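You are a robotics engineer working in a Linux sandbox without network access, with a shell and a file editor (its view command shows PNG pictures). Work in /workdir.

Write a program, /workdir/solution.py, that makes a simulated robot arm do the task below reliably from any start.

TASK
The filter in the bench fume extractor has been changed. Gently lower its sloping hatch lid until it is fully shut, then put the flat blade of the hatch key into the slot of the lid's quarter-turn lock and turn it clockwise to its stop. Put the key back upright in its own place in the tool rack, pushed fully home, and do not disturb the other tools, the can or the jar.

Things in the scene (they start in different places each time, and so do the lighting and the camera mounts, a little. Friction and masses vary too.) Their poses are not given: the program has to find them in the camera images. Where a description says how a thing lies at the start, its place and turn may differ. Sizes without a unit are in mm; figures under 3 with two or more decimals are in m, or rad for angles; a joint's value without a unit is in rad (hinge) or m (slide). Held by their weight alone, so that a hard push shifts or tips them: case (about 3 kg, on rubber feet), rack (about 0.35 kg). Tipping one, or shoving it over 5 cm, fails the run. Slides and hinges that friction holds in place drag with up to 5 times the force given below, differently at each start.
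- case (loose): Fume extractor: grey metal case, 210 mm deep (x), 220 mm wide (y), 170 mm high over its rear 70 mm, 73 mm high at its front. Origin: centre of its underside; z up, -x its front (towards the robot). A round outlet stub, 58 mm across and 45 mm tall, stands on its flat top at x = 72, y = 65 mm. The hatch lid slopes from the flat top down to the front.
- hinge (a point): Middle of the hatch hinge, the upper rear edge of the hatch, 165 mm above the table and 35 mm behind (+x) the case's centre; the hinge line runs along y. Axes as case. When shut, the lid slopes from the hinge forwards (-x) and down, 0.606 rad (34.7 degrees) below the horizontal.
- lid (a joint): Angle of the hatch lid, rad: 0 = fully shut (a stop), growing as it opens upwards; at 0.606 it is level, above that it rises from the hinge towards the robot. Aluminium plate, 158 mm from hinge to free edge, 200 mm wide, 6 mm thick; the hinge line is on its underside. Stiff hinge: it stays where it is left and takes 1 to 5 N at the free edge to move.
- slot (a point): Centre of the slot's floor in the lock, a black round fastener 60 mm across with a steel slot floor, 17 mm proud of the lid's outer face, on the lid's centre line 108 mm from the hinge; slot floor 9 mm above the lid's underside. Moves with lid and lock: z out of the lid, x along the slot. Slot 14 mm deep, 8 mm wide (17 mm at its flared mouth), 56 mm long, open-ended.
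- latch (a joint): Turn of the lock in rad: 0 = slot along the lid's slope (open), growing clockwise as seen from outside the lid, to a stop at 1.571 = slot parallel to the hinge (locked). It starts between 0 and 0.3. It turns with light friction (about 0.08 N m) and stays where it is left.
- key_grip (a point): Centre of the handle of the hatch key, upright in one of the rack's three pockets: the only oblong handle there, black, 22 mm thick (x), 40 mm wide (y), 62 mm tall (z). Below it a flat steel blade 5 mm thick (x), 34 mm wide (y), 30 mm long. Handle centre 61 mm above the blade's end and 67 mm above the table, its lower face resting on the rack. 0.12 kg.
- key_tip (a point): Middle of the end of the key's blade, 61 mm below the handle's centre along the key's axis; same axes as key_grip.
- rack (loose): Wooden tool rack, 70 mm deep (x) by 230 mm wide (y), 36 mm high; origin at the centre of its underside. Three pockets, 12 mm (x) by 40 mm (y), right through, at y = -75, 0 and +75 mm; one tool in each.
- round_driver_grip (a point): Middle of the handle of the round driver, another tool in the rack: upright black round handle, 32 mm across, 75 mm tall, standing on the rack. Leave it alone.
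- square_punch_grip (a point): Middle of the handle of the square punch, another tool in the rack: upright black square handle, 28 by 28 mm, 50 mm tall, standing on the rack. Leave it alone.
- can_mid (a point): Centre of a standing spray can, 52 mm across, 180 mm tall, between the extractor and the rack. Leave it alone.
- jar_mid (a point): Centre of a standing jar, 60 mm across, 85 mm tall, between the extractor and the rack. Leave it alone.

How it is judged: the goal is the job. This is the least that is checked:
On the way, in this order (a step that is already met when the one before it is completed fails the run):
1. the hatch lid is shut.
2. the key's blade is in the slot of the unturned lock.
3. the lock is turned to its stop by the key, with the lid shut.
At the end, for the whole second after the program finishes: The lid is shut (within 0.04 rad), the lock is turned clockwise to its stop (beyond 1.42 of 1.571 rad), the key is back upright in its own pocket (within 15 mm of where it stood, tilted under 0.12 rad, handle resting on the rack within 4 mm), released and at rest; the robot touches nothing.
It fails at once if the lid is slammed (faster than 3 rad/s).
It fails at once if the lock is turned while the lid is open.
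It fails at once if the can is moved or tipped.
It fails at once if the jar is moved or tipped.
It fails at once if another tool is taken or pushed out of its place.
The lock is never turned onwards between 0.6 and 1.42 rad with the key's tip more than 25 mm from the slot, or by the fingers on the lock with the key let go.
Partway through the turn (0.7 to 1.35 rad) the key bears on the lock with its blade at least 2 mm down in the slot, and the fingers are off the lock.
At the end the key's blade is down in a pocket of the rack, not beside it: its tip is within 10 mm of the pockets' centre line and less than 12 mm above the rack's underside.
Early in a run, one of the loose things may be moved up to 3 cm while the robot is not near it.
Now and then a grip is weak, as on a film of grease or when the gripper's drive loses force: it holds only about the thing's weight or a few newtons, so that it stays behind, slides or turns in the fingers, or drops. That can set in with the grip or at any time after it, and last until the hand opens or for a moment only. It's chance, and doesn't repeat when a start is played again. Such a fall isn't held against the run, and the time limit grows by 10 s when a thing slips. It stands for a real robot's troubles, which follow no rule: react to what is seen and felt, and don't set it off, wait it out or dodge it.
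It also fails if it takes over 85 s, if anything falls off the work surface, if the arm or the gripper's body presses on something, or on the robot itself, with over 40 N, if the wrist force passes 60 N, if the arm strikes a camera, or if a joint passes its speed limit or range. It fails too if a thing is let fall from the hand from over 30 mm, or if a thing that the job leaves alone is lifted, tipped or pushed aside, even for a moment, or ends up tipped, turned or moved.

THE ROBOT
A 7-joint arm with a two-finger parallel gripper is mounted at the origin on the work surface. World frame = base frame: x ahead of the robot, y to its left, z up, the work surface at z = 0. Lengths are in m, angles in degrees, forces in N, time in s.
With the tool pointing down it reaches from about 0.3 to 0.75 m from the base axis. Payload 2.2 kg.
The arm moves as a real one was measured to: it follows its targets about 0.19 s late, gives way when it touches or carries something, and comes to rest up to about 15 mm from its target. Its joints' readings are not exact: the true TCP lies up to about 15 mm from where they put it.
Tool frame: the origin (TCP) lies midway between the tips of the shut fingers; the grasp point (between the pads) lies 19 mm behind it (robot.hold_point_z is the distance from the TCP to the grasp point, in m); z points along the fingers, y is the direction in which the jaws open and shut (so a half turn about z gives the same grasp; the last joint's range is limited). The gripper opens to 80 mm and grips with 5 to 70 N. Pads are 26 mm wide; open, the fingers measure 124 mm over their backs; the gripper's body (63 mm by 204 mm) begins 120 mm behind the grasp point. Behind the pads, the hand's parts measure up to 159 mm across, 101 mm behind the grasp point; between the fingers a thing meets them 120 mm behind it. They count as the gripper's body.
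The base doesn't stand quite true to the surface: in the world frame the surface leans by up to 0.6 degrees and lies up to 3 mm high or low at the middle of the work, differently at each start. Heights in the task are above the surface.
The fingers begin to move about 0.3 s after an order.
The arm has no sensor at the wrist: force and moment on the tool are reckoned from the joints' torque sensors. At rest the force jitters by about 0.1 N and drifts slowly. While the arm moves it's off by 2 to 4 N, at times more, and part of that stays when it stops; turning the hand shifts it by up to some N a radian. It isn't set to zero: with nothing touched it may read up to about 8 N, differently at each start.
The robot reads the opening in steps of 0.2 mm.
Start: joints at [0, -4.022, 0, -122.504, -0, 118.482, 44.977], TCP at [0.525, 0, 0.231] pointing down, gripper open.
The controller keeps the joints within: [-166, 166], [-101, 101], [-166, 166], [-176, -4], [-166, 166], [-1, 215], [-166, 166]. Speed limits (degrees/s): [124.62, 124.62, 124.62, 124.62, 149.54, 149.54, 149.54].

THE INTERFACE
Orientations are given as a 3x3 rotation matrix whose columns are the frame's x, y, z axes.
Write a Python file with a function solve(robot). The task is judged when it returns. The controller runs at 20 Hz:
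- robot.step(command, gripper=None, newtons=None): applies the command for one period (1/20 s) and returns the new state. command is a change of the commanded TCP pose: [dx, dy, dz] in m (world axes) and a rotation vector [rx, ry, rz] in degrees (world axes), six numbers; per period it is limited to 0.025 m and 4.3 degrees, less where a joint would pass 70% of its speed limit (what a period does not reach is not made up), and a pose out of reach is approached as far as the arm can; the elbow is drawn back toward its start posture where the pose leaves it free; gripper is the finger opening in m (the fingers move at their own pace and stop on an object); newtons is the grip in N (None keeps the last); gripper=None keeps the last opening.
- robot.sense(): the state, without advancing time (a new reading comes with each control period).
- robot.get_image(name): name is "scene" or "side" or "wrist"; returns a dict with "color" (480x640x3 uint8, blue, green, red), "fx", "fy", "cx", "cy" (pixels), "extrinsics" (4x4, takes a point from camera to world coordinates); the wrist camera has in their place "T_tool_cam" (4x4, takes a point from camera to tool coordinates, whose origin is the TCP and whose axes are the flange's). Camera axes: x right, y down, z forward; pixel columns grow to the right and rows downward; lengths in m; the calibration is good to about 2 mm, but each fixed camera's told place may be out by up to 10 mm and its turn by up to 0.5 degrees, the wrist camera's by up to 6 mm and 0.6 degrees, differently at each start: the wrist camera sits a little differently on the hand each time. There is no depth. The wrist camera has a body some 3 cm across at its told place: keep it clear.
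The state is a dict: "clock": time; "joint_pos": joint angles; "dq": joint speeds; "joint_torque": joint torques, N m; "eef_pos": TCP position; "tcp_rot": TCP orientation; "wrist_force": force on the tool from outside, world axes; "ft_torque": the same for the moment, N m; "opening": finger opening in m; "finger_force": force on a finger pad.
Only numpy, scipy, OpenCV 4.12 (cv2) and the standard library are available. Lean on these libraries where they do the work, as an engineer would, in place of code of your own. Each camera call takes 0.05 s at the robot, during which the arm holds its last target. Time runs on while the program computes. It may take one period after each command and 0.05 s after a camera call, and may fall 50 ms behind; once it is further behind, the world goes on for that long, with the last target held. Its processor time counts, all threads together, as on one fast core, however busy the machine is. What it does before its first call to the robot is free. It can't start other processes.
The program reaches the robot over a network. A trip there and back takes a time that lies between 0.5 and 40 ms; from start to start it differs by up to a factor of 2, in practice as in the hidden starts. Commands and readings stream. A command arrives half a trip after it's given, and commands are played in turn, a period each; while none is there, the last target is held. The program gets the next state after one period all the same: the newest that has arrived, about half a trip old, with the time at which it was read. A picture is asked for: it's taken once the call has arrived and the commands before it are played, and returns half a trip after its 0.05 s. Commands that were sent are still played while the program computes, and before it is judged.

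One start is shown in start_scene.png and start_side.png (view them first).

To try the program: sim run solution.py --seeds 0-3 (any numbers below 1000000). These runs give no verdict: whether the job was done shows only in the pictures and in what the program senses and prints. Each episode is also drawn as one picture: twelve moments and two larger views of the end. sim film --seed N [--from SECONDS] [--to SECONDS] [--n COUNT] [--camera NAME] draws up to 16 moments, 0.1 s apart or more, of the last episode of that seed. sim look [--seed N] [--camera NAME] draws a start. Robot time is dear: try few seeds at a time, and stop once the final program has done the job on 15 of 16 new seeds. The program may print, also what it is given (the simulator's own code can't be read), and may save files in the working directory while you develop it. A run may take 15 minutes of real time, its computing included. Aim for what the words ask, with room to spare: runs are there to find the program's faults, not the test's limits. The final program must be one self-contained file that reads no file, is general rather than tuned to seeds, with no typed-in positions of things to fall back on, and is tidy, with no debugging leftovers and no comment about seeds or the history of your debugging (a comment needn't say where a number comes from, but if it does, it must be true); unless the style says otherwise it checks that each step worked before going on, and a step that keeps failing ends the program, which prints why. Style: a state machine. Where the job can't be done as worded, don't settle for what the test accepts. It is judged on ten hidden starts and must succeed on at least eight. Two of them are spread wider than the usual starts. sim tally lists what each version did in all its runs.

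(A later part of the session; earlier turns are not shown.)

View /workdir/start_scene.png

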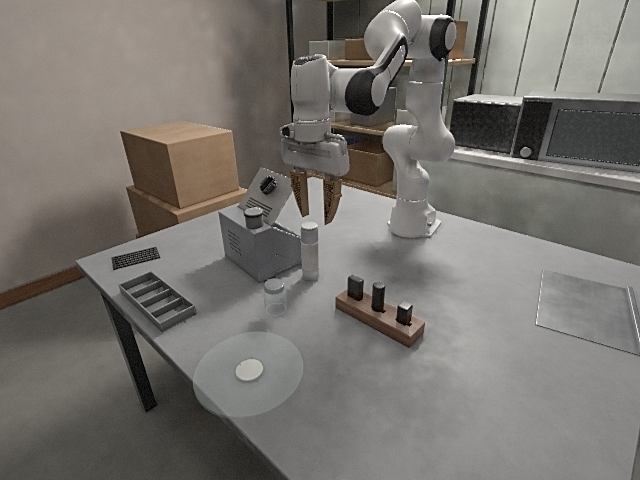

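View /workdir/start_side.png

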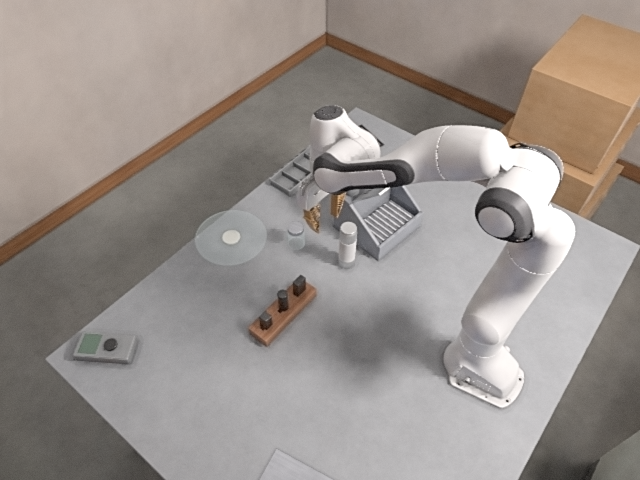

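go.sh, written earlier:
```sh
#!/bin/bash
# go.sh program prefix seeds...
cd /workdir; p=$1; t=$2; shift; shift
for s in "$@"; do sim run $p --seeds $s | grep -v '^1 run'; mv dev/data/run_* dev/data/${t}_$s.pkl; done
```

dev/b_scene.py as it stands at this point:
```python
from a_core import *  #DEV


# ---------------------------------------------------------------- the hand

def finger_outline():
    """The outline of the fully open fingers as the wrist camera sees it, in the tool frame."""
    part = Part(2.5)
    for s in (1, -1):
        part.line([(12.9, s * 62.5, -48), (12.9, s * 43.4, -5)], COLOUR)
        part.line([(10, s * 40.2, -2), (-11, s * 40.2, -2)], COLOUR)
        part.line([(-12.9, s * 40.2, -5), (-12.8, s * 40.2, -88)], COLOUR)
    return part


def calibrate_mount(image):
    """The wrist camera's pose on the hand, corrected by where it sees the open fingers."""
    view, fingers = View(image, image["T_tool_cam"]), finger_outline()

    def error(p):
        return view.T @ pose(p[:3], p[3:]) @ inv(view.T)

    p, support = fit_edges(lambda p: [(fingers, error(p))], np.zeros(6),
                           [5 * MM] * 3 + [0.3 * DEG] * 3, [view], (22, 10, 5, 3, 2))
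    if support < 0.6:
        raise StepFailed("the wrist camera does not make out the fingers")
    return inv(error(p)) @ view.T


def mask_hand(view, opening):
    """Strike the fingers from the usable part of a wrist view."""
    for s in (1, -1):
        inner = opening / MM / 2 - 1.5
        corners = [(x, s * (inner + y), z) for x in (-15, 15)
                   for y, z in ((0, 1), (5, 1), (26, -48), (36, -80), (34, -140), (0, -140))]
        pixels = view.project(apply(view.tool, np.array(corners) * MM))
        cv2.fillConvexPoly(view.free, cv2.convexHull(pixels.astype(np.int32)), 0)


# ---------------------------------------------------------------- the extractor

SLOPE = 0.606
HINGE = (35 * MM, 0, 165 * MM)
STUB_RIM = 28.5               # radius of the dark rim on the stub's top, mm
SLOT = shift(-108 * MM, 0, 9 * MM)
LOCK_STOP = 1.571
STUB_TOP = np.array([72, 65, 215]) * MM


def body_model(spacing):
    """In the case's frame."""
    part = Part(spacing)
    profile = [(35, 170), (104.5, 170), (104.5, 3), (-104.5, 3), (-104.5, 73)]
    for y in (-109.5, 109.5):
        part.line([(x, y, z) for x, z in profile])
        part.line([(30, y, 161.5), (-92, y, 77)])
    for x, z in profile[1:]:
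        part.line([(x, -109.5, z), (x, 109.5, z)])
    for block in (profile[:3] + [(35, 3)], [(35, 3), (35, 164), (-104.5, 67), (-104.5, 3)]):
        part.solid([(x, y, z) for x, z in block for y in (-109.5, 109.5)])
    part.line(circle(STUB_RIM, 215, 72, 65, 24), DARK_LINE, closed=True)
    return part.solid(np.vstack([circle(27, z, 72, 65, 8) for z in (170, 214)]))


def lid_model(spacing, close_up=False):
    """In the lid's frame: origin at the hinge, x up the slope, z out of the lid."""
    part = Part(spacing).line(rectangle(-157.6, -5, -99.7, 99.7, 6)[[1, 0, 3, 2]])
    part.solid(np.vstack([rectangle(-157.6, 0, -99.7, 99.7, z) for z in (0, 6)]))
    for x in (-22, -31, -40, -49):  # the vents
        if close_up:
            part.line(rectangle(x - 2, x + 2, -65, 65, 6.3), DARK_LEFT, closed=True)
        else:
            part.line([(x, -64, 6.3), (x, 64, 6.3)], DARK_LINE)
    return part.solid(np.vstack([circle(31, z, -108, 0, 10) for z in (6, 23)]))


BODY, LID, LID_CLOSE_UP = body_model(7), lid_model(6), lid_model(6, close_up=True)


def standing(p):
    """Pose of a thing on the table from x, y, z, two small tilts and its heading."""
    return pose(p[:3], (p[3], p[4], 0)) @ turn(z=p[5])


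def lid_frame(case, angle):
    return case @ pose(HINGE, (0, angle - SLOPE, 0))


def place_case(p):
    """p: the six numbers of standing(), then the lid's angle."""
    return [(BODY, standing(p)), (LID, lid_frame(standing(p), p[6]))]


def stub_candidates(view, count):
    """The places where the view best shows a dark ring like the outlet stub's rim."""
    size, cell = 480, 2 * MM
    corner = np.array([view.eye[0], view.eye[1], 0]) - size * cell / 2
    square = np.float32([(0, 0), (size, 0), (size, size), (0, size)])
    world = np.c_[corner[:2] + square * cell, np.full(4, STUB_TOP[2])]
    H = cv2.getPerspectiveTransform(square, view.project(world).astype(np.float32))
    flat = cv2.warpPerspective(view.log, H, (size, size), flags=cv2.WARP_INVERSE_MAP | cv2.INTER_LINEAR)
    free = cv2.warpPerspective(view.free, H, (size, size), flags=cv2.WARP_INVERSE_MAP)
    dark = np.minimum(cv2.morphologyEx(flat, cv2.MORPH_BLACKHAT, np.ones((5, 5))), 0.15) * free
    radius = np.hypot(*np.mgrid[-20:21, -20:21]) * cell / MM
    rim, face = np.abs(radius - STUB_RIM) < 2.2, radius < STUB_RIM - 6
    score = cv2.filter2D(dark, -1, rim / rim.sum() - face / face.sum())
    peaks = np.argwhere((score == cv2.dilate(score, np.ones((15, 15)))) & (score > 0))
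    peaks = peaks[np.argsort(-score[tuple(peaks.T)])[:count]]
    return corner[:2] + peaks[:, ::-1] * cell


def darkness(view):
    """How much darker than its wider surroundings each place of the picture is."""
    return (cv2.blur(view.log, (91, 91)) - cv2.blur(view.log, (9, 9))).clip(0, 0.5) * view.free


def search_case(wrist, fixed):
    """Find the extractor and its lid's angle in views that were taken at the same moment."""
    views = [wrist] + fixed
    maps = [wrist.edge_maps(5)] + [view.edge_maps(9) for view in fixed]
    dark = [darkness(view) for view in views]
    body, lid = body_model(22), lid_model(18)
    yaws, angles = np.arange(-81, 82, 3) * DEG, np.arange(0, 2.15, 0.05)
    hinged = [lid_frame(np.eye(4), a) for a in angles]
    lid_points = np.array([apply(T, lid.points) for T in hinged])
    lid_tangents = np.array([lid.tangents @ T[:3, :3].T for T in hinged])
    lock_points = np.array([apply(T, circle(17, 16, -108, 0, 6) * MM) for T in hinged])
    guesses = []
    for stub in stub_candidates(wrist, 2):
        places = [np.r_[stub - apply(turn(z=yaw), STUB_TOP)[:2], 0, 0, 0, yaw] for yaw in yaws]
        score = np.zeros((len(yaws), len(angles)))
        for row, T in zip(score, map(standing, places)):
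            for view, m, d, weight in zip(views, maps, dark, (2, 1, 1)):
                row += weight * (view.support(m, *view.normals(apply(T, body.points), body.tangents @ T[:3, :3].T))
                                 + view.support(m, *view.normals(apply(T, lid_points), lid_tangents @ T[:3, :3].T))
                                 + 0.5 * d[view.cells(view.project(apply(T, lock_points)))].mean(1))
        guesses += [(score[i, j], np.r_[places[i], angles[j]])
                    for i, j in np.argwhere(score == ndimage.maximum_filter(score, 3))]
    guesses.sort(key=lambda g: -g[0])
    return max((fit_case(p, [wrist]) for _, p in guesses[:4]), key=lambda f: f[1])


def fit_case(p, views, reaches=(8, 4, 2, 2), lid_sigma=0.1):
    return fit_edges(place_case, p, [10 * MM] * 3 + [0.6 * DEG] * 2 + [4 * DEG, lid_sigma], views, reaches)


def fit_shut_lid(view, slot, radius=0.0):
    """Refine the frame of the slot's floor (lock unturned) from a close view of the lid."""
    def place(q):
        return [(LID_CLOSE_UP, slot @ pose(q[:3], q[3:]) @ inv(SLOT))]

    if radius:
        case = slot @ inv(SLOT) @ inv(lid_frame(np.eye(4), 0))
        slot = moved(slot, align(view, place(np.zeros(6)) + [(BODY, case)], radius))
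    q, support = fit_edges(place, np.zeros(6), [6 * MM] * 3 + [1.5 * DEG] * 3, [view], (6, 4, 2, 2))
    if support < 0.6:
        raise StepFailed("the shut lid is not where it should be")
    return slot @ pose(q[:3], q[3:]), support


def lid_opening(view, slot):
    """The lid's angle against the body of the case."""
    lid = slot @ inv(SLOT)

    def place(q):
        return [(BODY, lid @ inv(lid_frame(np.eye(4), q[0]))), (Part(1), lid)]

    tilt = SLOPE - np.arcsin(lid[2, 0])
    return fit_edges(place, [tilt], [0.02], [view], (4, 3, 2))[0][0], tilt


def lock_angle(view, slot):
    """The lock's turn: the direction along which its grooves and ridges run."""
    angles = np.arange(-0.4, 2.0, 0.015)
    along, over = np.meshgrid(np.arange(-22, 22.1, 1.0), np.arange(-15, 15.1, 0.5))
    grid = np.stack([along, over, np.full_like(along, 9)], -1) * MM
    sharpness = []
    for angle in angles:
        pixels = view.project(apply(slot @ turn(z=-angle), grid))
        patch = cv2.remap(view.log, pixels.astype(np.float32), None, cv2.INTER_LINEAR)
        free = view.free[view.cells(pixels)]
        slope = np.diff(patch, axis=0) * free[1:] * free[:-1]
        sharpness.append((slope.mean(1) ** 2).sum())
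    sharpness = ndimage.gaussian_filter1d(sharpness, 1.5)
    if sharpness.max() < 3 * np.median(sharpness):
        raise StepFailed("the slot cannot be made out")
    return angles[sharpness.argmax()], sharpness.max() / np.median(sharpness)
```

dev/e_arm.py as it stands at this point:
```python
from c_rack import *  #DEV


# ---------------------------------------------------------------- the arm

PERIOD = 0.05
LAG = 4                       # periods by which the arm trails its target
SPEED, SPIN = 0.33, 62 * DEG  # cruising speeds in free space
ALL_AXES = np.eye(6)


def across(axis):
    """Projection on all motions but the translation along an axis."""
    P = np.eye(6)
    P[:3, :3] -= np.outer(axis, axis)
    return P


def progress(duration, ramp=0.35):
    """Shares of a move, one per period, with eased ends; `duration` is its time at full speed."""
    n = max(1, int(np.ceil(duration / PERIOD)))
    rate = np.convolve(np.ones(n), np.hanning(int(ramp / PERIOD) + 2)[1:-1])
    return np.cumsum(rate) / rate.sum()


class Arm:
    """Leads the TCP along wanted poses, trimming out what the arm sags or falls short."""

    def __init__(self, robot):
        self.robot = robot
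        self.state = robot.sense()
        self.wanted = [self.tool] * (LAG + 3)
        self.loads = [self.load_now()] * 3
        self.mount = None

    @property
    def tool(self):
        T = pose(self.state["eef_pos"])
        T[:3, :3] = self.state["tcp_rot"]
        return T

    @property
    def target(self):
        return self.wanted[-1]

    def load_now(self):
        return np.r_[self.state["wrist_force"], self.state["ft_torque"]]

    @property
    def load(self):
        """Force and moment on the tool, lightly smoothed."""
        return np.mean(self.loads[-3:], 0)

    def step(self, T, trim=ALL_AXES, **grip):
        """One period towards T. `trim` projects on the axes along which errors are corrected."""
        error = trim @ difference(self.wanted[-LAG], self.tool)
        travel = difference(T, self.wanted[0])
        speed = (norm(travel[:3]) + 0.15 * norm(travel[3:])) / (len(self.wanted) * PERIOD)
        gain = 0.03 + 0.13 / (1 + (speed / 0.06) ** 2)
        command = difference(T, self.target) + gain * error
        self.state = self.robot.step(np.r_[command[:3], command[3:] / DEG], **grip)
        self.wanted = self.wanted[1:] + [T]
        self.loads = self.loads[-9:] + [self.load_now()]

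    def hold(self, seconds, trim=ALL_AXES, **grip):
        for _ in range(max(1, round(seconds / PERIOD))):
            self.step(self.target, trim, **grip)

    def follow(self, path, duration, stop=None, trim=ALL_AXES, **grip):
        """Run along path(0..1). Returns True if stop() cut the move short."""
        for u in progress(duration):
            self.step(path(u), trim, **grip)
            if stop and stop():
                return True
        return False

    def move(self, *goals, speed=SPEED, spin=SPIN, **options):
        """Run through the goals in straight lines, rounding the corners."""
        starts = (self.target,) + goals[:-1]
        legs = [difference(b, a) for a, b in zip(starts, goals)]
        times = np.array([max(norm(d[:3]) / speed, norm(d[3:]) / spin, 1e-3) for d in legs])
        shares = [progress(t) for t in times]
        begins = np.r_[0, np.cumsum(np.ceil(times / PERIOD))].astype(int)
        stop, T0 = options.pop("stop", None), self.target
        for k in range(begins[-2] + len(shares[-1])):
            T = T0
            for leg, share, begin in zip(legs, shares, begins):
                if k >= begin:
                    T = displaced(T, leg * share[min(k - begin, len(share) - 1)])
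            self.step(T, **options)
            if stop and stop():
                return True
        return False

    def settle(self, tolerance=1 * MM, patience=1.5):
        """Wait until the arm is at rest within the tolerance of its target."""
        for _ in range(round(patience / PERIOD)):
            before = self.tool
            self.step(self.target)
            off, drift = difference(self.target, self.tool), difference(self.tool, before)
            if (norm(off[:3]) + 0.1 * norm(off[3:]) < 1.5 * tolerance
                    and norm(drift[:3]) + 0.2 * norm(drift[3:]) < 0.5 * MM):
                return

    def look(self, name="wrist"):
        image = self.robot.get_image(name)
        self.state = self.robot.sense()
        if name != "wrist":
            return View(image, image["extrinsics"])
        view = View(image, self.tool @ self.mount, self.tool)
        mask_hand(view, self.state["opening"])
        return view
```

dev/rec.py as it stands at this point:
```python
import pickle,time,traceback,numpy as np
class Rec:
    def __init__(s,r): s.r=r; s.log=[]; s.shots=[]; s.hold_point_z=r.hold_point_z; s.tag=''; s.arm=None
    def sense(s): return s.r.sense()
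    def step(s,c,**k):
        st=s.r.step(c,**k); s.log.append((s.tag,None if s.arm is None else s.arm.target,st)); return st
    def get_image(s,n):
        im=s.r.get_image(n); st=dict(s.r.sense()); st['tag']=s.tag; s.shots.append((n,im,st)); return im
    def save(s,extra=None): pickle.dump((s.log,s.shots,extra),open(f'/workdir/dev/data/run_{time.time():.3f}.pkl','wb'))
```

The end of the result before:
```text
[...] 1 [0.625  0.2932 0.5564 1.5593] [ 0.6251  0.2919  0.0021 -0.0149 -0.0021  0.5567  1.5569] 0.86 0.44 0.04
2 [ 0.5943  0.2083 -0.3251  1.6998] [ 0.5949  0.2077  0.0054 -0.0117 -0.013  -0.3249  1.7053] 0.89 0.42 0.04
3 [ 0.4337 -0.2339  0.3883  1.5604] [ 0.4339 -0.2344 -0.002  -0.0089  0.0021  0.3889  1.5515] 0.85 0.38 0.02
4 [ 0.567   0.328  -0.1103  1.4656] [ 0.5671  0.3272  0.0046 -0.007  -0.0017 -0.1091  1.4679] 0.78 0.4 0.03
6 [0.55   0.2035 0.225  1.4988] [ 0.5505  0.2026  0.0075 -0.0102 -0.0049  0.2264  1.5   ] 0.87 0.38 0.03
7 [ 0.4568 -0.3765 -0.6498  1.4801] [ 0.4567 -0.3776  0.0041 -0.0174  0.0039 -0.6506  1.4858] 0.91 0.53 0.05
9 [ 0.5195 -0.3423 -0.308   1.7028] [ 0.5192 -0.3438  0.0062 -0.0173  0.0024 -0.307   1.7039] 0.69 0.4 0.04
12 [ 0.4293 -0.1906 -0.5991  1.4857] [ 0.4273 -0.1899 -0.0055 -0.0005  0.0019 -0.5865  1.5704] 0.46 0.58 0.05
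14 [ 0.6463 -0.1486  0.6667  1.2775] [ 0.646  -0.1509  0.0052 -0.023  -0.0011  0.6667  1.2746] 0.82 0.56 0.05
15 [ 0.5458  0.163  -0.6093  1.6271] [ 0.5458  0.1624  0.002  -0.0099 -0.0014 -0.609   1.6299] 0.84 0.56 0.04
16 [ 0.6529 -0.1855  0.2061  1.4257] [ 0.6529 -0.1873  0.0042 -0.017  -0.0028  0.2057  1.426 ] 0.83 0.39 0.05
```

```bash
cd /workdir/dev; python3 - <<'E'
s=open('b_scene.py').read()
s=s.replace("sharpness.max() < 3 *","sharpness.max() < 8 *").replace("return angles[sharpness.argmax()], sharpness.max() / np.median(sharpness)","return angles[sharpness.argmax()]")
s=s.replace("return slot @ pose(q[:3], q[3:]), support","return slot @ pose(q[:3], q[3:])")
a=s.index("def lid_opening");b=s.index("def lock_angle")
s=s[:a]+'''def lid_opening(view, slot):
    """The angle of the lid that carries this slot, against the body of the case."""
    lid = slot @ inv(SLOT)
    plate = Part(1)
    plate.solids = LID.solids
    against_level = SLOPE - np.arcsin(lid[2, 0])
    return fit_edges(lambda q: [(BODY, lid @ inv(lid_frame(np.eye(4), q[0]))), (plate, lid)],
                     [against_level], [0.02], [view], (4, 3, 2))[0][0]


'''+s[b:]
s=s.replace('''

# ---------------------------------------------------------------- the extractor''','''

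def mask_part(view, part, T):
    """Strike a held thing from the usable part of a view."""
    shape = np.zeros_like(view.free)
    cv2.fillConvexPoly(shape, cv2.convexHull(view.project(apply(T, part.points)).astype(np.int32)), 1)
    view.free[cv2.dilate(shape, np.ones((9, 9))) > 0] = 0


# ---------------------------------------------------------------- the extractor''')
open('b_scene.py','w').write(s)
s=open('e_arm.py').read()
s=s.replace("LAG = 4                       # periods by which the arm trails its target\n","LAGS = (3, 4, 5)              # periods by which the arm trails its target\n")
s=s.replace("(LAG + 3)","(max(LAGS) + 3)").replace("difference(self.wanted[-LAG], self.tool)","np.mean([difference(self.wanted[-1 - lag], self.tool) for lag in LAGS], 0)")
s=s.replace('''    def settle(''','''    def travel(self, *goals, height=SAFE_HEIGHT, **options):
        """Go up, across and down to the goals, turning the wrist the way its range allows."""
        here, there = self.target, goals[0]
        middle = (here[:3, 3] + there[:3, 3]) / 2
        twist = (wrist_twist(here) + wrist_twist(there)) / 2
        lean = (lean_of(here) + lean_of(there)) / 2
        via = pose((*middle[:2], max(height, middle[2])), lean) @ turn(z=twist + azimuth(middle)) @ FLIP
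        if norm(difference(there, here)[:2]) < 0.06 and abs(wrist_twist(here) - twist) < 1:
            return self.move(*goals, **options)
        ends = []
        for T in (here, there):
            rise = max(height - T[2, 3], 0)
            share = 0 if T[2, 3] < 0.16 else min(0.5, rise / (rise + norm(difference(via, T)[:2])))
            ends.append(displaced(T, np.r_[0, 0, rise, share * difference(via, T)[3:]]))
        return self.move(ends[0], via, ends[1], *goals, **options)

    def settle(''')
s=s.replace('''def progress(''','''def azimuth(point):
    return np.arctan2(point[1], point[0])


def lean_of(T):
    """The rotation vector that tips a tool pointing straight down to point like T."""
    axis = np.cross((0, 0, -1), T[:3, 2])
    return axis / (norm(axis) + 1e-9) * np.arccos(np.clip(-T[2, 2], -1, 1))


def wrist_twist(T):
    """The tool's heading against the arm's own, with the gap where the last joint's range ends."""
    upright = turn(*-lean_of(T)) @ T
    return wrapped(heading(upright) - azimuth(T[:3, 3]) - 45 * DEG) + 45 * DEG


def progress(''')
s=s.replace("ALL_AXES =","SAFE_HEIGHT = 0.29            # of the TCP: a held key clears the can and the shut extractor\nALL_AXES =")
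s=s.replace("SPEED, SPIN = 0.33, 62 * DEG","SPEED, SPIN = 0.35, 65 * DEG")
open('e_arm.py','w').write(s)
E
cat > f_job.py <<'E'
from e_arm import *  #DEV


# ---------------------------------------------------------------- the job

GRIP_FORCE = 60
GRIP_RISE = 5 * MM            # of the grasp point above the handle's centre
APPROACH_OPENING = 52 * MM
ATTEMPTS = 4


class KeyLost(StepFailed):
    """The key is no longer between the fingers."""


class Job:
    """The state machine: each state is a method that does one step, checks it and names the next."""

    def __init__(self, robot):
        self.robot = robot
        self.arm = Arm(robot)
        self.case = None      # numbers for place_case()
        self.slot = None      # frame of the slot's floor with the lid shut and the lock unturned
        self.latch = None     # the lock's turn
        self.locked = False
        self.rack = None      # numbers for standing()
        self.tools = None     # the part in each pocket
        self.pocket = None    # y of the key's pocket
        self.hold = None      # the key's pose in the tool frame

    def run(self):
        retry_from = {
            self.close_lid: self.find_case, self.check_lid: self.find_case,
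            self.grasp_key: self.find_key, self.insert_key: self.aim_key,
            self.turn_lock: self.check_lock, self.check_rack: self.find_key,
        }
        failures = {}
        state = self.survey
        while state:
            self.note(state.__name__)
            try:
                state = state()
            except StepFailed as why:
                self.note(f"{state.__name__} failed: {why}")
                failures[state] = failures.get(state, 0) + 1
                if failures[state] >= ATTEMPTS:
                    self.note(f"giving up: {state.__name__} keeps failing ({why})")
                    return
                state = self.find_key if isinstance(why, KeyLost) else retry_from.get(state, state)
        self.note("done: lid shut, lock turned, key back in its pocket")

    def note(self, text):
        print(f"{self.arm.state['clock']:5.1f} s  {text}")

    # -- the lid

    def survey(self):
        """Calibrate the wrist camera, then see from above on which side the rack stands."""
        arm = self.arm
        if arm.mount is None:
            try:
                arm.mount = calibrate_mount(self.robot.get_image("wrist"))
            except StepFailed:
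                arm.move(moved(arm.target, (0, 0, 0.04)))
                raise
        arm.move(moved(arm.target, (0, 0, 0.08)), pose((0.46, 0, 0.45)) @ FLIP)
        arm.hold(0.2)
        self.rack = spot_rack(arm.look())
        return self.find_case

    def find_case(self):
        """Look at the side away from the rack, then once more from right above the extractor."""
        arm = self.arm
        if self.case is None:
            arm.travel(pose((0.47, -0.25 * np.sign(self.rack[1]), 0.45)) @ FLIP, gripper=0)
            arm.hold(0.2)
            self.case, _ = search_case(arm.look(), [arm.look("scene"), arm.look("side")])
        arm.travel(standing(self.case * (1, 1, 0, 0, 0, 1, 0)) @ shift(-0.09, 0, 0.395) @ FLIP,
                   height=0.395, gripper=0)
        arm.settle(6 * MM)
        self.case, support = search_case(arm.look(), [arm.look("scene")])
        self.note(f"case {self.case} {support:.2f}")  #DEV
        if support < 0.55:
            if support < 0.35:
                self.case = None
            raise StepFailed("the extractor does not match the picture")
        return self.close_lid

    def close_lid(self):
        """Lead the lid down its arc with the shut fingertips, beside the lock, until it bears."""
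        arm, case = self.arm, standing(self.case)
        beside = -66 * MM * np.sign(case[:3, 1] @ case[:3, 3])
        normal = lid_frame(case, 0)[:3, 2]

        def touching(angle):
            rake = angle - SLOPE + np.interp(angle, (0, 1.3), (20 * DEG, 12 * DEG))
            corner = 13 * MM * abs(np.sin(rake))
            return lid_frame(case, angle) @ shift(-128 * MM, beside, 6 * MM + corner) @ turn(y=-rake) @ FLIP

        def pressing(newtons):
            return lambda: norm((arm.load - unloaded)[:3]) > newtons

        first, slow, last = self.case[6] + 0.22, min(0.25, self.case[6]), -0.3
        start = touching(first)
        arm.move(moved(start, (0, 0, 0.38 - start[2, 3])), start)
        unloaded = arm.load
        if not arm.follow(lambda u: touching(first + u * (slow - first)), (first - slow) / 0.65, pressing(18)):
            unloaded = arm.load
            arm.follow(lambda u: touching(slow + u * (last - slow)), (slow - last) / 0.22,
                       pressing(9), across(normal))
        self.slot = lid_frame(case, 0) @ SLOT
        contact = arm.tool
        self.note(f"pressed {arm.load - unloaded} {apply(inv(self.slot), contact[:3, 3])}")  #DEV
        self.contact = contact  #DEV
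        arm.move(moved(contact, 0.05 * normal), self.slot @ shift(-0.015, 0, 0.12) @ turn(y=15 * DEG) @ FLIP)
        return self.check_lid

    def check_lid(self):
        """See that the lid is shut, and where the slot lies."""
        self.arm.settle(6 * MM)
        view = self.arm.look()
        self.slot = fit_shut_lid(view, self.slot, 40 * MM)
        opening = lid_opening(view, self.slot)
        if opening > 0.035:
            raise StepFailed(f"the lid is still open by {opening:.2f} rad")
        self.latch = lock_angle(view, self.slot)
        self.note(f"lid {opening:.3f} latch {self.latch:.3f} contact {apply(inv(self.slot), self.contact[:3, 3])}")  #DEV
        return self.find_key

    # -- taking the key

    def look_at_rack(self, view, tools, radius=0.0):
        if radius:
            rack = standing(self.rack)
            placed = [(RACK, rack)] + [(t, seat(rack, y)) for t, y in zip(tools, POCKETS) if t]
            self.rack[:3] += align(view, placed, radius)
        rack, support = fit_rack(self.rack, [view], tools, (8, 4, 2, 2))
        self.note(f"rack {rack} {support:.2f}")  #DEV
        if support < 0.55:
            raise StepFailed("the rack does not match the picture")
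        self.rack = rack
        return standing(rack)

    def over_rack(self):
        """The tool's orientation at the rack, in the frame of a seated key: jaws across the handle."""
        grip = turn(z=np.pi / 2) @ FLIP
        return grip if wrist_twist(standing(self.rack) @ grip) < 175 * DEG else HALF_TURN @ grip

    def find_key(self):
        """Look down on the rack and tell the key from the other tools."""
        arm = self.arm
        arm.travel(standing(self.rack) @ shift(z=0.24) @ self.over_rack() @ shift(-0.045), gripper=0.08)
        arm.settle(6 * MM)
        view = arm.look()
        self.rack = spot_rack(view)
        self.rack = fit_rack(self.rack, [view], [PUNCH] * 3)[0]
        if self.tools is None:
            tools, margin = identify_tools(view, standing(self.rack))
            self.note(f"key in {tools.index(KEY)} margin {margin:.2f}")  #DEV
            self.tools, self.pocket = tools, POCKETS[tools.index(KEY)]
        return self.grasp_key

    def grasp_key(self):
        """Grip the handle across its thickness and draw the key out of its pocket."""
        arm = self.arm
        grip = shift(z=GRIP_RISE - self.robot.hold_point_z) @ self.over_rack()
        key = seat(standing(self.rack), self.pocket)
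        arm.move(key @ shift(z=0.14) @ grip, key @ shift(z=0.068) @ grip)
        arm.settle(3 * MM)
        view = arm.look()
        key, support = fit_seated(KEY, self.look_at_rack(view, self.tools), self.pocket, [view])
        self.note(f"key {support:.2f}")  #DEV
        arm.move(key @ grip, speed=0.09, gripper=APPROACH_OPENING)
        arm.settle(1.5 * MM)
        arm.hold(0.75, gripper=0, newtons=GRIP_FORCE)
        view = arm.look()
        key, _ = fit_seated(KEY, self.look_at_rack(view, self.tools), self.pocket, [view])
        self.hold = inv(view.tool) @ key
        self.hold[1, 3] = 0
        self.hold[:3, :3] = inv(grip)[:3, :3]
        self.home = arm.tool @ self.hold  #DEV
        self.note(f"hold {self.hold[:3, 3]} {arm.state['opening']} {arm.state['finger_force']}")  #DEV
        arm.move(moved(arm.target, (0, 0, 0.04)), speed=0.07)
        return self.aim_key

    # -- carrying the key

    def key_gone(self):
        return self.arm.state["opening"] < 12 * MM

    def see_key(self):
        """A wrist view with the key masked out, after checking how the key lies in the hand."""
        if self.key_gone():
            raise KeyLost("the key has left the fingers")
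        view = self.arm.look()
        q, support = fit_held(view, self.hold)
        self.note(f"held {q / (MM, MM, DEG, MM)} {support:.2f} {self.arm.state['opening']} {self.arm.state['finger_force']:.0f}")  #DEV
        mask_part(view, KEY, view.tool @ self.hold)
        return view

    def key_to(self, T):
        """The tool pose that brings the tip of the held key to T."""
        return T @ shift(z=KEY_LENGTH) @ inv(self.hold)

    # -- the lock

    def in_slot(self, height, latch=None):
        """Tool pose with the blade in line with the slot, its tip at a height above the floor."""
        return self.key_to(self.slot @ turn(z=self.blade - (self.latch if latch is None else latch))
                           @ shift(z=height))

    def aim_key(self):
        """Bring the blade just above the slot, the way round that leaves the wrist room to turn."""
        arm = self.arm
        middle = (self.latch + LOCK_STOP) / 2
        room = []
        for self.blade in (np.pi / 2, -np.pi / 2):
            room.append((abs(wrist_twist(self.in_slot(0, middle)) - 45 * DEG), self.blade))
        self.blade = min(room)[1]
        arm.travel(self.in_slot(55 * MM), stop=self.key_gone)
        arm.settle(5 * MM)
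        self.slot = fit_shut_lid(self.see_key(), self.slot, 25 * MM)
        arm.move(self.in_slot(26 * MM), speed=0.07)
        arm.settle(1.5 * MM)
        self.slot = fit_shut_lid(self.see_key(), self.slot)
        self.note(f"q {arm.state['joint_pos']} off {difference(arm.tool, self.in_slot(26 * MM))}")  #DEV
        return self.insert_key

    def feel_down(self, goal, axis, newtons=6):
        """Creep to the goal until something pushes back along the axis."""
        arm = self.arm
        unloaded = np.mean(arm.loads[-5:], 0)
        return arm.move(goal, speed=0.022, trim=across(axis),
                        stop=lambda: (arm.load - unloaded)[:3] @ axis > newtons or self.key_gone())

    def tip_in(self, frame):
        return apply(inv(frame) @ self.arm.tool @ self.hold, (0, 0, -KEY_LENGTH))

    def insert_key(self):
        """Lower the blade until it meets the slot's floor."""
        arm, axis = self.arm, self.slot[:3, 2]
        arm.move(self.in_slot(22 * MM), speed=0.05)
        touched = self.feel_down(self.in_slot(-12 * MM), axis)
        self.depth = self.tip_in(self.slot)[2]
        self.note(f"insert {touched} {self.tip_in(self.slot)}")  #DEV
        if self.depth > 5 * MM:
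            arm.move(self.in_slot(55 * MM), speed=0.08)
            raise StepFailed("the blade did not enter the slot")
        arm.move(self.in_slot(self.depth + 1.5 * MM), speed=0.05)
        return self.turn_lock

    def turn_lock(self):
        """Turn clockwise, slowly at the end, until the stop is felt; then draw the blade out."""
        arm, axis = self.arm, self.slot[:3, 2]
        height = self.depth + 1.5 * MM
        first, slow, last = self.latch, max(self.latch, LOCK_STOP - 2 * DEG), LOCK_STOP + 18 * DEG

        def resisting(moment):
            return lambda: ((arm.load - unloaded)[3:] @ axis > moment or norm((arm.load - unloaded)[:3]) > 25
                            or arm.state["joint_pos"][6] > 163 or self.key_gone())

        unloaded = arm.load
        if not arm.follow(lambda u: self.in_slot(height, first + u * (slow - first)),
                          (slow - first) / (35 * DEG), resisting(1.0)):
            unloaded = arm.load
            arm.follow(lambda u: self.in_slot(height, slow + u * (last - slow)),
                       (last - slow) / (11 * DEG), resisting(0.4))
        reached = wrapped(self.blade - heading(inv(self.slot) @ arm.tool @ self.hold) - 1) + 1
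        self.note(f"turned {reached:.3f} {arm.load - unloaded} {arm.state['joint_pos']}")  #DEV
        self.latch = min(reached - 5 * DEG, LOCK_STOP)
        arm.move(self.in_slot(height), spin=25 * DEG)
        arm.move(self.in_slot(24 * MM), speed=0.06)
        return self.check_lock

    def check_lock(self):
        """Stand off a little to see that the lock is at its stop and the lid still shut."""
        arm = self.arm
        arm.move(self.in_slot(45 * MM), self.in_slot(60 * MM) @ shift(-0.04), speed=0.2)
        arm.settle(6 * MM)
        view = self.see_key()
        self.slot = fit_shut_lid(view, self.slot, 15 * MM)
        self.latch = lock_angle(view, self.slot)
        self.note(f"latch {self.latch:.3f} lid {lid_opening(view, self.slot):.3f}")  #DEV
        self.locked = self.latch > LOCK_STOP - 0.06
        return self.return_key if self.locked else self.aim_key

    # -- putting the key back

    def in_pocket(self, height):
        """Tool pose with the key upright over its pocket, a height above where it rests."""
        return seat(standing(self.rack), self.pocket) @ shift(z=height) @ inv(self.hold)

    def return_key(self):
        """Find the empty pocket again, push the key home and let go."""
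        arm = self.arm
        others = [None if tool is KEY else tool for tool in self.tools]
        arm.travel(self.in_pocket(0.075), stop=self.key_gone)
        arm.settle(5 * MM)
        self.look_at_rack(self.see_key(), others, 20 * MM)
        arm.move(self.in_pocket(0.042), speed=0.07)
        arm.settle(1 * MM)
        self.look_at_rack(self.see_key(), others)
        arm.move(self.in_pocket(0.037), speed=0.05)
        arm.settle(1 * MM)
        self.note(f"vs home {difference(arm.tool @ self.hold, self.home)}")  #DEV
        touched = self.feel_down(self.in_pocket(-0.012), standing(self.rack)[:3, 2])
        short = difference(arm.tool, self.in_pocket(0))[2]
        self.note(f"seat {touched} {difference(arm.tool, self.in_pocket(0))}")  #DEV
        if short > 6 * MM:
            arm.move(self.in_pocket(0.06), speed=0.07)
            raise StepFailed("the blade did not enter the pocket")
        arm.move(self.in_pocket(short), speed=0.05, gripper=APPROACH_OPENING)
        arm.hold(0.4)
        arm.move(moved(arm.target, (0, 0, 0.075)), speed=0.15)
        return self.check_rack

    def check_rack(self):
        """See that the key stands in its pocket."""
        self.arm.settle(5 * MM)
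        view = self.arm.look()
        rack = self.look_at_rack(view, self.tools)
        key, support = fit_seated(KEY, rack, self.pocket, [view])
        self.note(f"seated {support:.2f} {difference(key, seat(rack, self.pocket))}")  #DEV
        return None


def solve(robot):
    Job(robot).run()
E
cat > x3.py <<'E'
import sys; sys.path.insert(0,'/workdir/dev')
from f_job import *
from rec import Rec
np.set_printoptions(precision=4,suppress=True,linewidth=200)
def solve(robot):
    r=Rec(robot); j=Job(r); r.arm=j.arm; note=j.note
    def n(t):
        if ' ' not in t: r.tag=t
        note(t)
    j.note=n
    try: j.run()
    finally: r.save()
E
./go.sh dev/x3.py b 4 0
```

```text
seed 4: ran (69.76 s, 1.28 s of it while the program computed)
  peaks (forces smoothed over 0.04 s; joint_speed as a share of its limit): {'wrist_N': 14.94, 'joint_speed': 0.58}
  printed:
      0.0 s  survey
      1.3 s  find_case
      4.9 s  case [ 0.5714  0.3306  0.0069 -0.0073 -0.009  -0.1039  1.4691] 0.83
      4.9 s  close_lid
     10.1 s  pressed [-7.1151 -2.171   5.266  -0.6507  1.4428 -0.318 ] [-0.0196 -0.0665  0.0031]
     10.9 s  check_lid
     12.1 s  lid -0.007 latch 0.155 contact [-0.0197 -0.075  -0.0042]
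     12.1 s  find_key
     16.4 s  key in 1 margin 0.38
     16.4 s  grasp_key
     18.2 s  rack [ 0.5867 -0.2723  0.0087 -0.0039  0.0014 -0.4176] 0.88
     18.2 s  key 0.68
     21.3 s  rack [ 0.5856 -0.2751  0.0078 -0.005   0.0019 -0.4147] 0.82
     21.3 s  hold [-0.0016  0.     -0.0122] 0.01992 59.96593156799918
     22.2 s  aim_key
     26.7 s  held [0.9248 0.395  2.1527 0.0053] 0.51 0.01992 60
     28.9 s  held [ 1.4652  1.2003 -0.7919  0.0088] 0.45 0.01992 60
     28.9 s  q [  30.4267   -2.6218   15.0225 -137.1214  -53.0188  146.1233  -33.4252] off [0.0009 0.0012 0.0003 0.0018 0.0038 0.0017]
     28.9 s  insert_key
     31.0 s  insert True [ 0.0014  0.0017 -0.0014]
     31.5 s  turn_lock
     35.7 s  turned 1.760 [ 4.0402  2.2823 -8.2045  0.5804  0.2706  0.9534] [  43.6406    1.6429    0.0786 -135.4571  -57.3846  147.9958   61.7335]
     37.2 s  check_lock
     38.5 s  held [ 6.0449  1.6542 -0.4189 -0.5417] 0.80 0.01992 60
     38.5 s  latch 1.580 lid 0.001
     38.5 s  return_key
     42.9 s  held [ 4.0073  0.149  -1.104   0.1747] 0.56 0.01992 60
     42.9 s  rack [ 0.5874 -0.2703  0.0081 -0.0057  0.0018 -0.4207] 0.98
     45.3 s  held [ 1.3419  0.1519  0.9544 -0.226 ] 0.43 0.01992 60
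     45.3 s  rack [ 0.5883 -0.2697  0.0085 -0.0064  0.002  -0.417 ] 0.93
     46.8 s  vs home [ 0.0024  0.0042  0.0371 -0.0014  0.0037  0.0057]
     47.9 s  seat True [ 0.0007 -0.0004  0.029  -0.0003 -0.0025  0.0001]
     48.8 s  return_key failed: the blade did not enter the pocket
     48.8 s  return_key
     49.8 s  held [ 3.7231  0.4413 -0.7123  0.3318] 0.49 0.01992 60
     49.8 s  rack [ 0.5876 -0.2709  0.008  -0.0068  0.0019 -0.4193] 0.99
     52.0 s  held [ 1.3324  0.19    0.0067 -0.064 ] 0.46 0.01992 60
     52.0 s  rack [ 0.5881 -0.2699  0.0084 -0.0076  0.002  -0.4164] 0.93
     53.9 s  vs home [ 0.0014  0.0046  0.0362 -0.0031  0.0019  0.0064]
     55.1 s  seat True [ 0.0009 -0.0003  0.029  -0.0011 -0.0023  0.    ]
     56.1 s  return_key failed: the blade did not enter the pocket
     56.1 s  return_key
     57.0 s  held [ 3.2062 -0.1724  0.1212  0.3577] 0.42 0.01992 60
     57.0 s  rack [ 0.5874 -0.2711  0.008  -0.0081  0.0021 -0.4189] 0.91
     58.5 s  held [ 0.5117 -0.5304  2.6203 -0.0689] 0.43 0.01992 60
     58.5 s  rack [ 0.5883 -0.27    0.0077 -0.0089  0.0022 -0.4172] 0.94
     59.2 s  vs home [ 0.0029  0.0039  0.0384 -0.0041  0.0015  0.0059]
     60.3 s  seat True [ 0.0006  0.0001  0.0297 -0.0006 -0.0026 -0.0002]
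     61.2 s  return_key failed: the blade did not enter the pocket
     61.2 s  return_key
     62.1 s  held [ 3.7624  0.2855 -0.6932  0.3471] 0.56 0.01992 60
     62.1 s  rack [ 0.5876 -0.2711  0.0084 -0.0092  0.0021 -0.4187] 0.95
     64.4 s  held [ 1.0808  0.1063  1.7334 -0.1154] 0.46 0.01992 60
     64.4 s  rack [ 0.5881 -0.2698  0.0083 -0.01    0.0021 -0.4173] 0.94
     66.3 s  vs home [ 0.0015  0.0048  0.0362 -0.0053  0.0019  0.0049]
     67.5 s  seat True [ 0.0008 -0.      0.0291 -0.0013 -0.0022  0.0002]
     68.5 s  return_key failed: the blade did not enter the pocket
     68.5 s  giving up: return_key keeps failing (the blade did not enter the pocket)
seed 4 drawn, picture: /workdir/pics/film_17_4.png
seed 0: ran (51.46 s, 0.92 s of it while the program computed)
  peaks (forces smoothed over 0.04 s; joint_speed as a share of its limit): {'wrist_N': 14.63, 'joint_speed': 0.57}
  printed:
      0.0 s  survey
      1.3 s  find_case
      4.7 s  case [ 0.6403 -0.2853  0.0061 -0.0004 -0.0011  0.4636  1.2448] 0.81
      4.7 s  close_lid
      9.9 s  pressed [-7.4796 -1.6048  5.0554  0.095   1.6505  0.3599] [-0.0229  0.0666 -0.0078]
     10.6 s  check_lid
     12.1 s  lid -0.006 latch 0.170 contact [-0.0239  0.0619 -0.0063]
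     12.1 s  find_key
     15.4 s  key in 1 margin 0.33
     15.4 s  grasp_key
     17.8 s  rack [ 0.5687  0.1549  0.0101 -0.0012  0.0001 -0.1139] 0.99
     17.8 s  key 0.64
     20.7 s  rack [ 0.5685  0.1566  0.0097 -0.0025  0.     -0.1101] 1.00
     20.7 s  hold [ 0.001   0.     -0.0144] 0.01992 59.962934805080295
     21.6 s  aim_key
     25.4 s  held [ 0.7056  1.5829 -0.8262 -0.6353] 0.95 0.01992 60
     27.7 s  held [ 0.1359 -0.6233  1.2866 -0.8033] 0.84 0.01992 60
     27.7 s  q [ -38.8315   10.7486   -2.2812 -119.61     47.0237  134.0976  -46.593 ] off [-0.0005 -0.0005 -0.001   0.0039 -0.0017  0.0004]
     27.7 s  insert_key
     29.8 s  insert False [-0.0013 -0.0021 -0.0001]
     30.4 s  turn_lock
     34.4 s  turned 1.744 [ 4.8291 -2.481  -4.1609 -0.9444 -0.3352 -0.1736] [ -43.4225   13.4272    4.6333 -119.2441   47.0803  138.0106   43.7579]
     35.8 s  check_lock
     37.4 s  held [-0.8051  4.0331  0.6506 -0.3503] 0.73 0.01992 60
     37.4 s  latch 1.580 lid 0.009
     37.4 s  return_key
     41.9 s  held [-0.5878  3.0944  0.8589 -0.7749] 0.70 0.01992 60
     41.9 s  rack [ 0.569   0.1544  0.0094 -0.0027 -0.0002 -0.1137] 0.89
     44.2 s  held [-0.7239  3.2759  0.865  -0.7231] 0.86 0.01992 60
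     44.2 s  rack [ 0.5687  0.1555  0.0097 -0.0037 -0.0003 -0.1118] 0.95
     44.8 s  vs home [-0.0006 -0.0014  0.0379 -0.0026  0.0034  0.0236]
     47.3 s  seat True [ 0.0012  0.0004 -0.0002  0.0009 -0.0041 -0.    ]
     49.0 s  check_rack
     50.1 s  rack [ 0.5688  0.1545  0.0097 -0.0035 -0.0006 -0.1135] 0.99
     50.1 s  seated 0.80 [ 0.0011  0.0011 -0.0003  0.     -0.     -0.002 ]
     50.1 s  done: lid shut, lock turned, key back in its pocket
seed 0 drawn, picture: /workdir/pics/film_18_0.png
```

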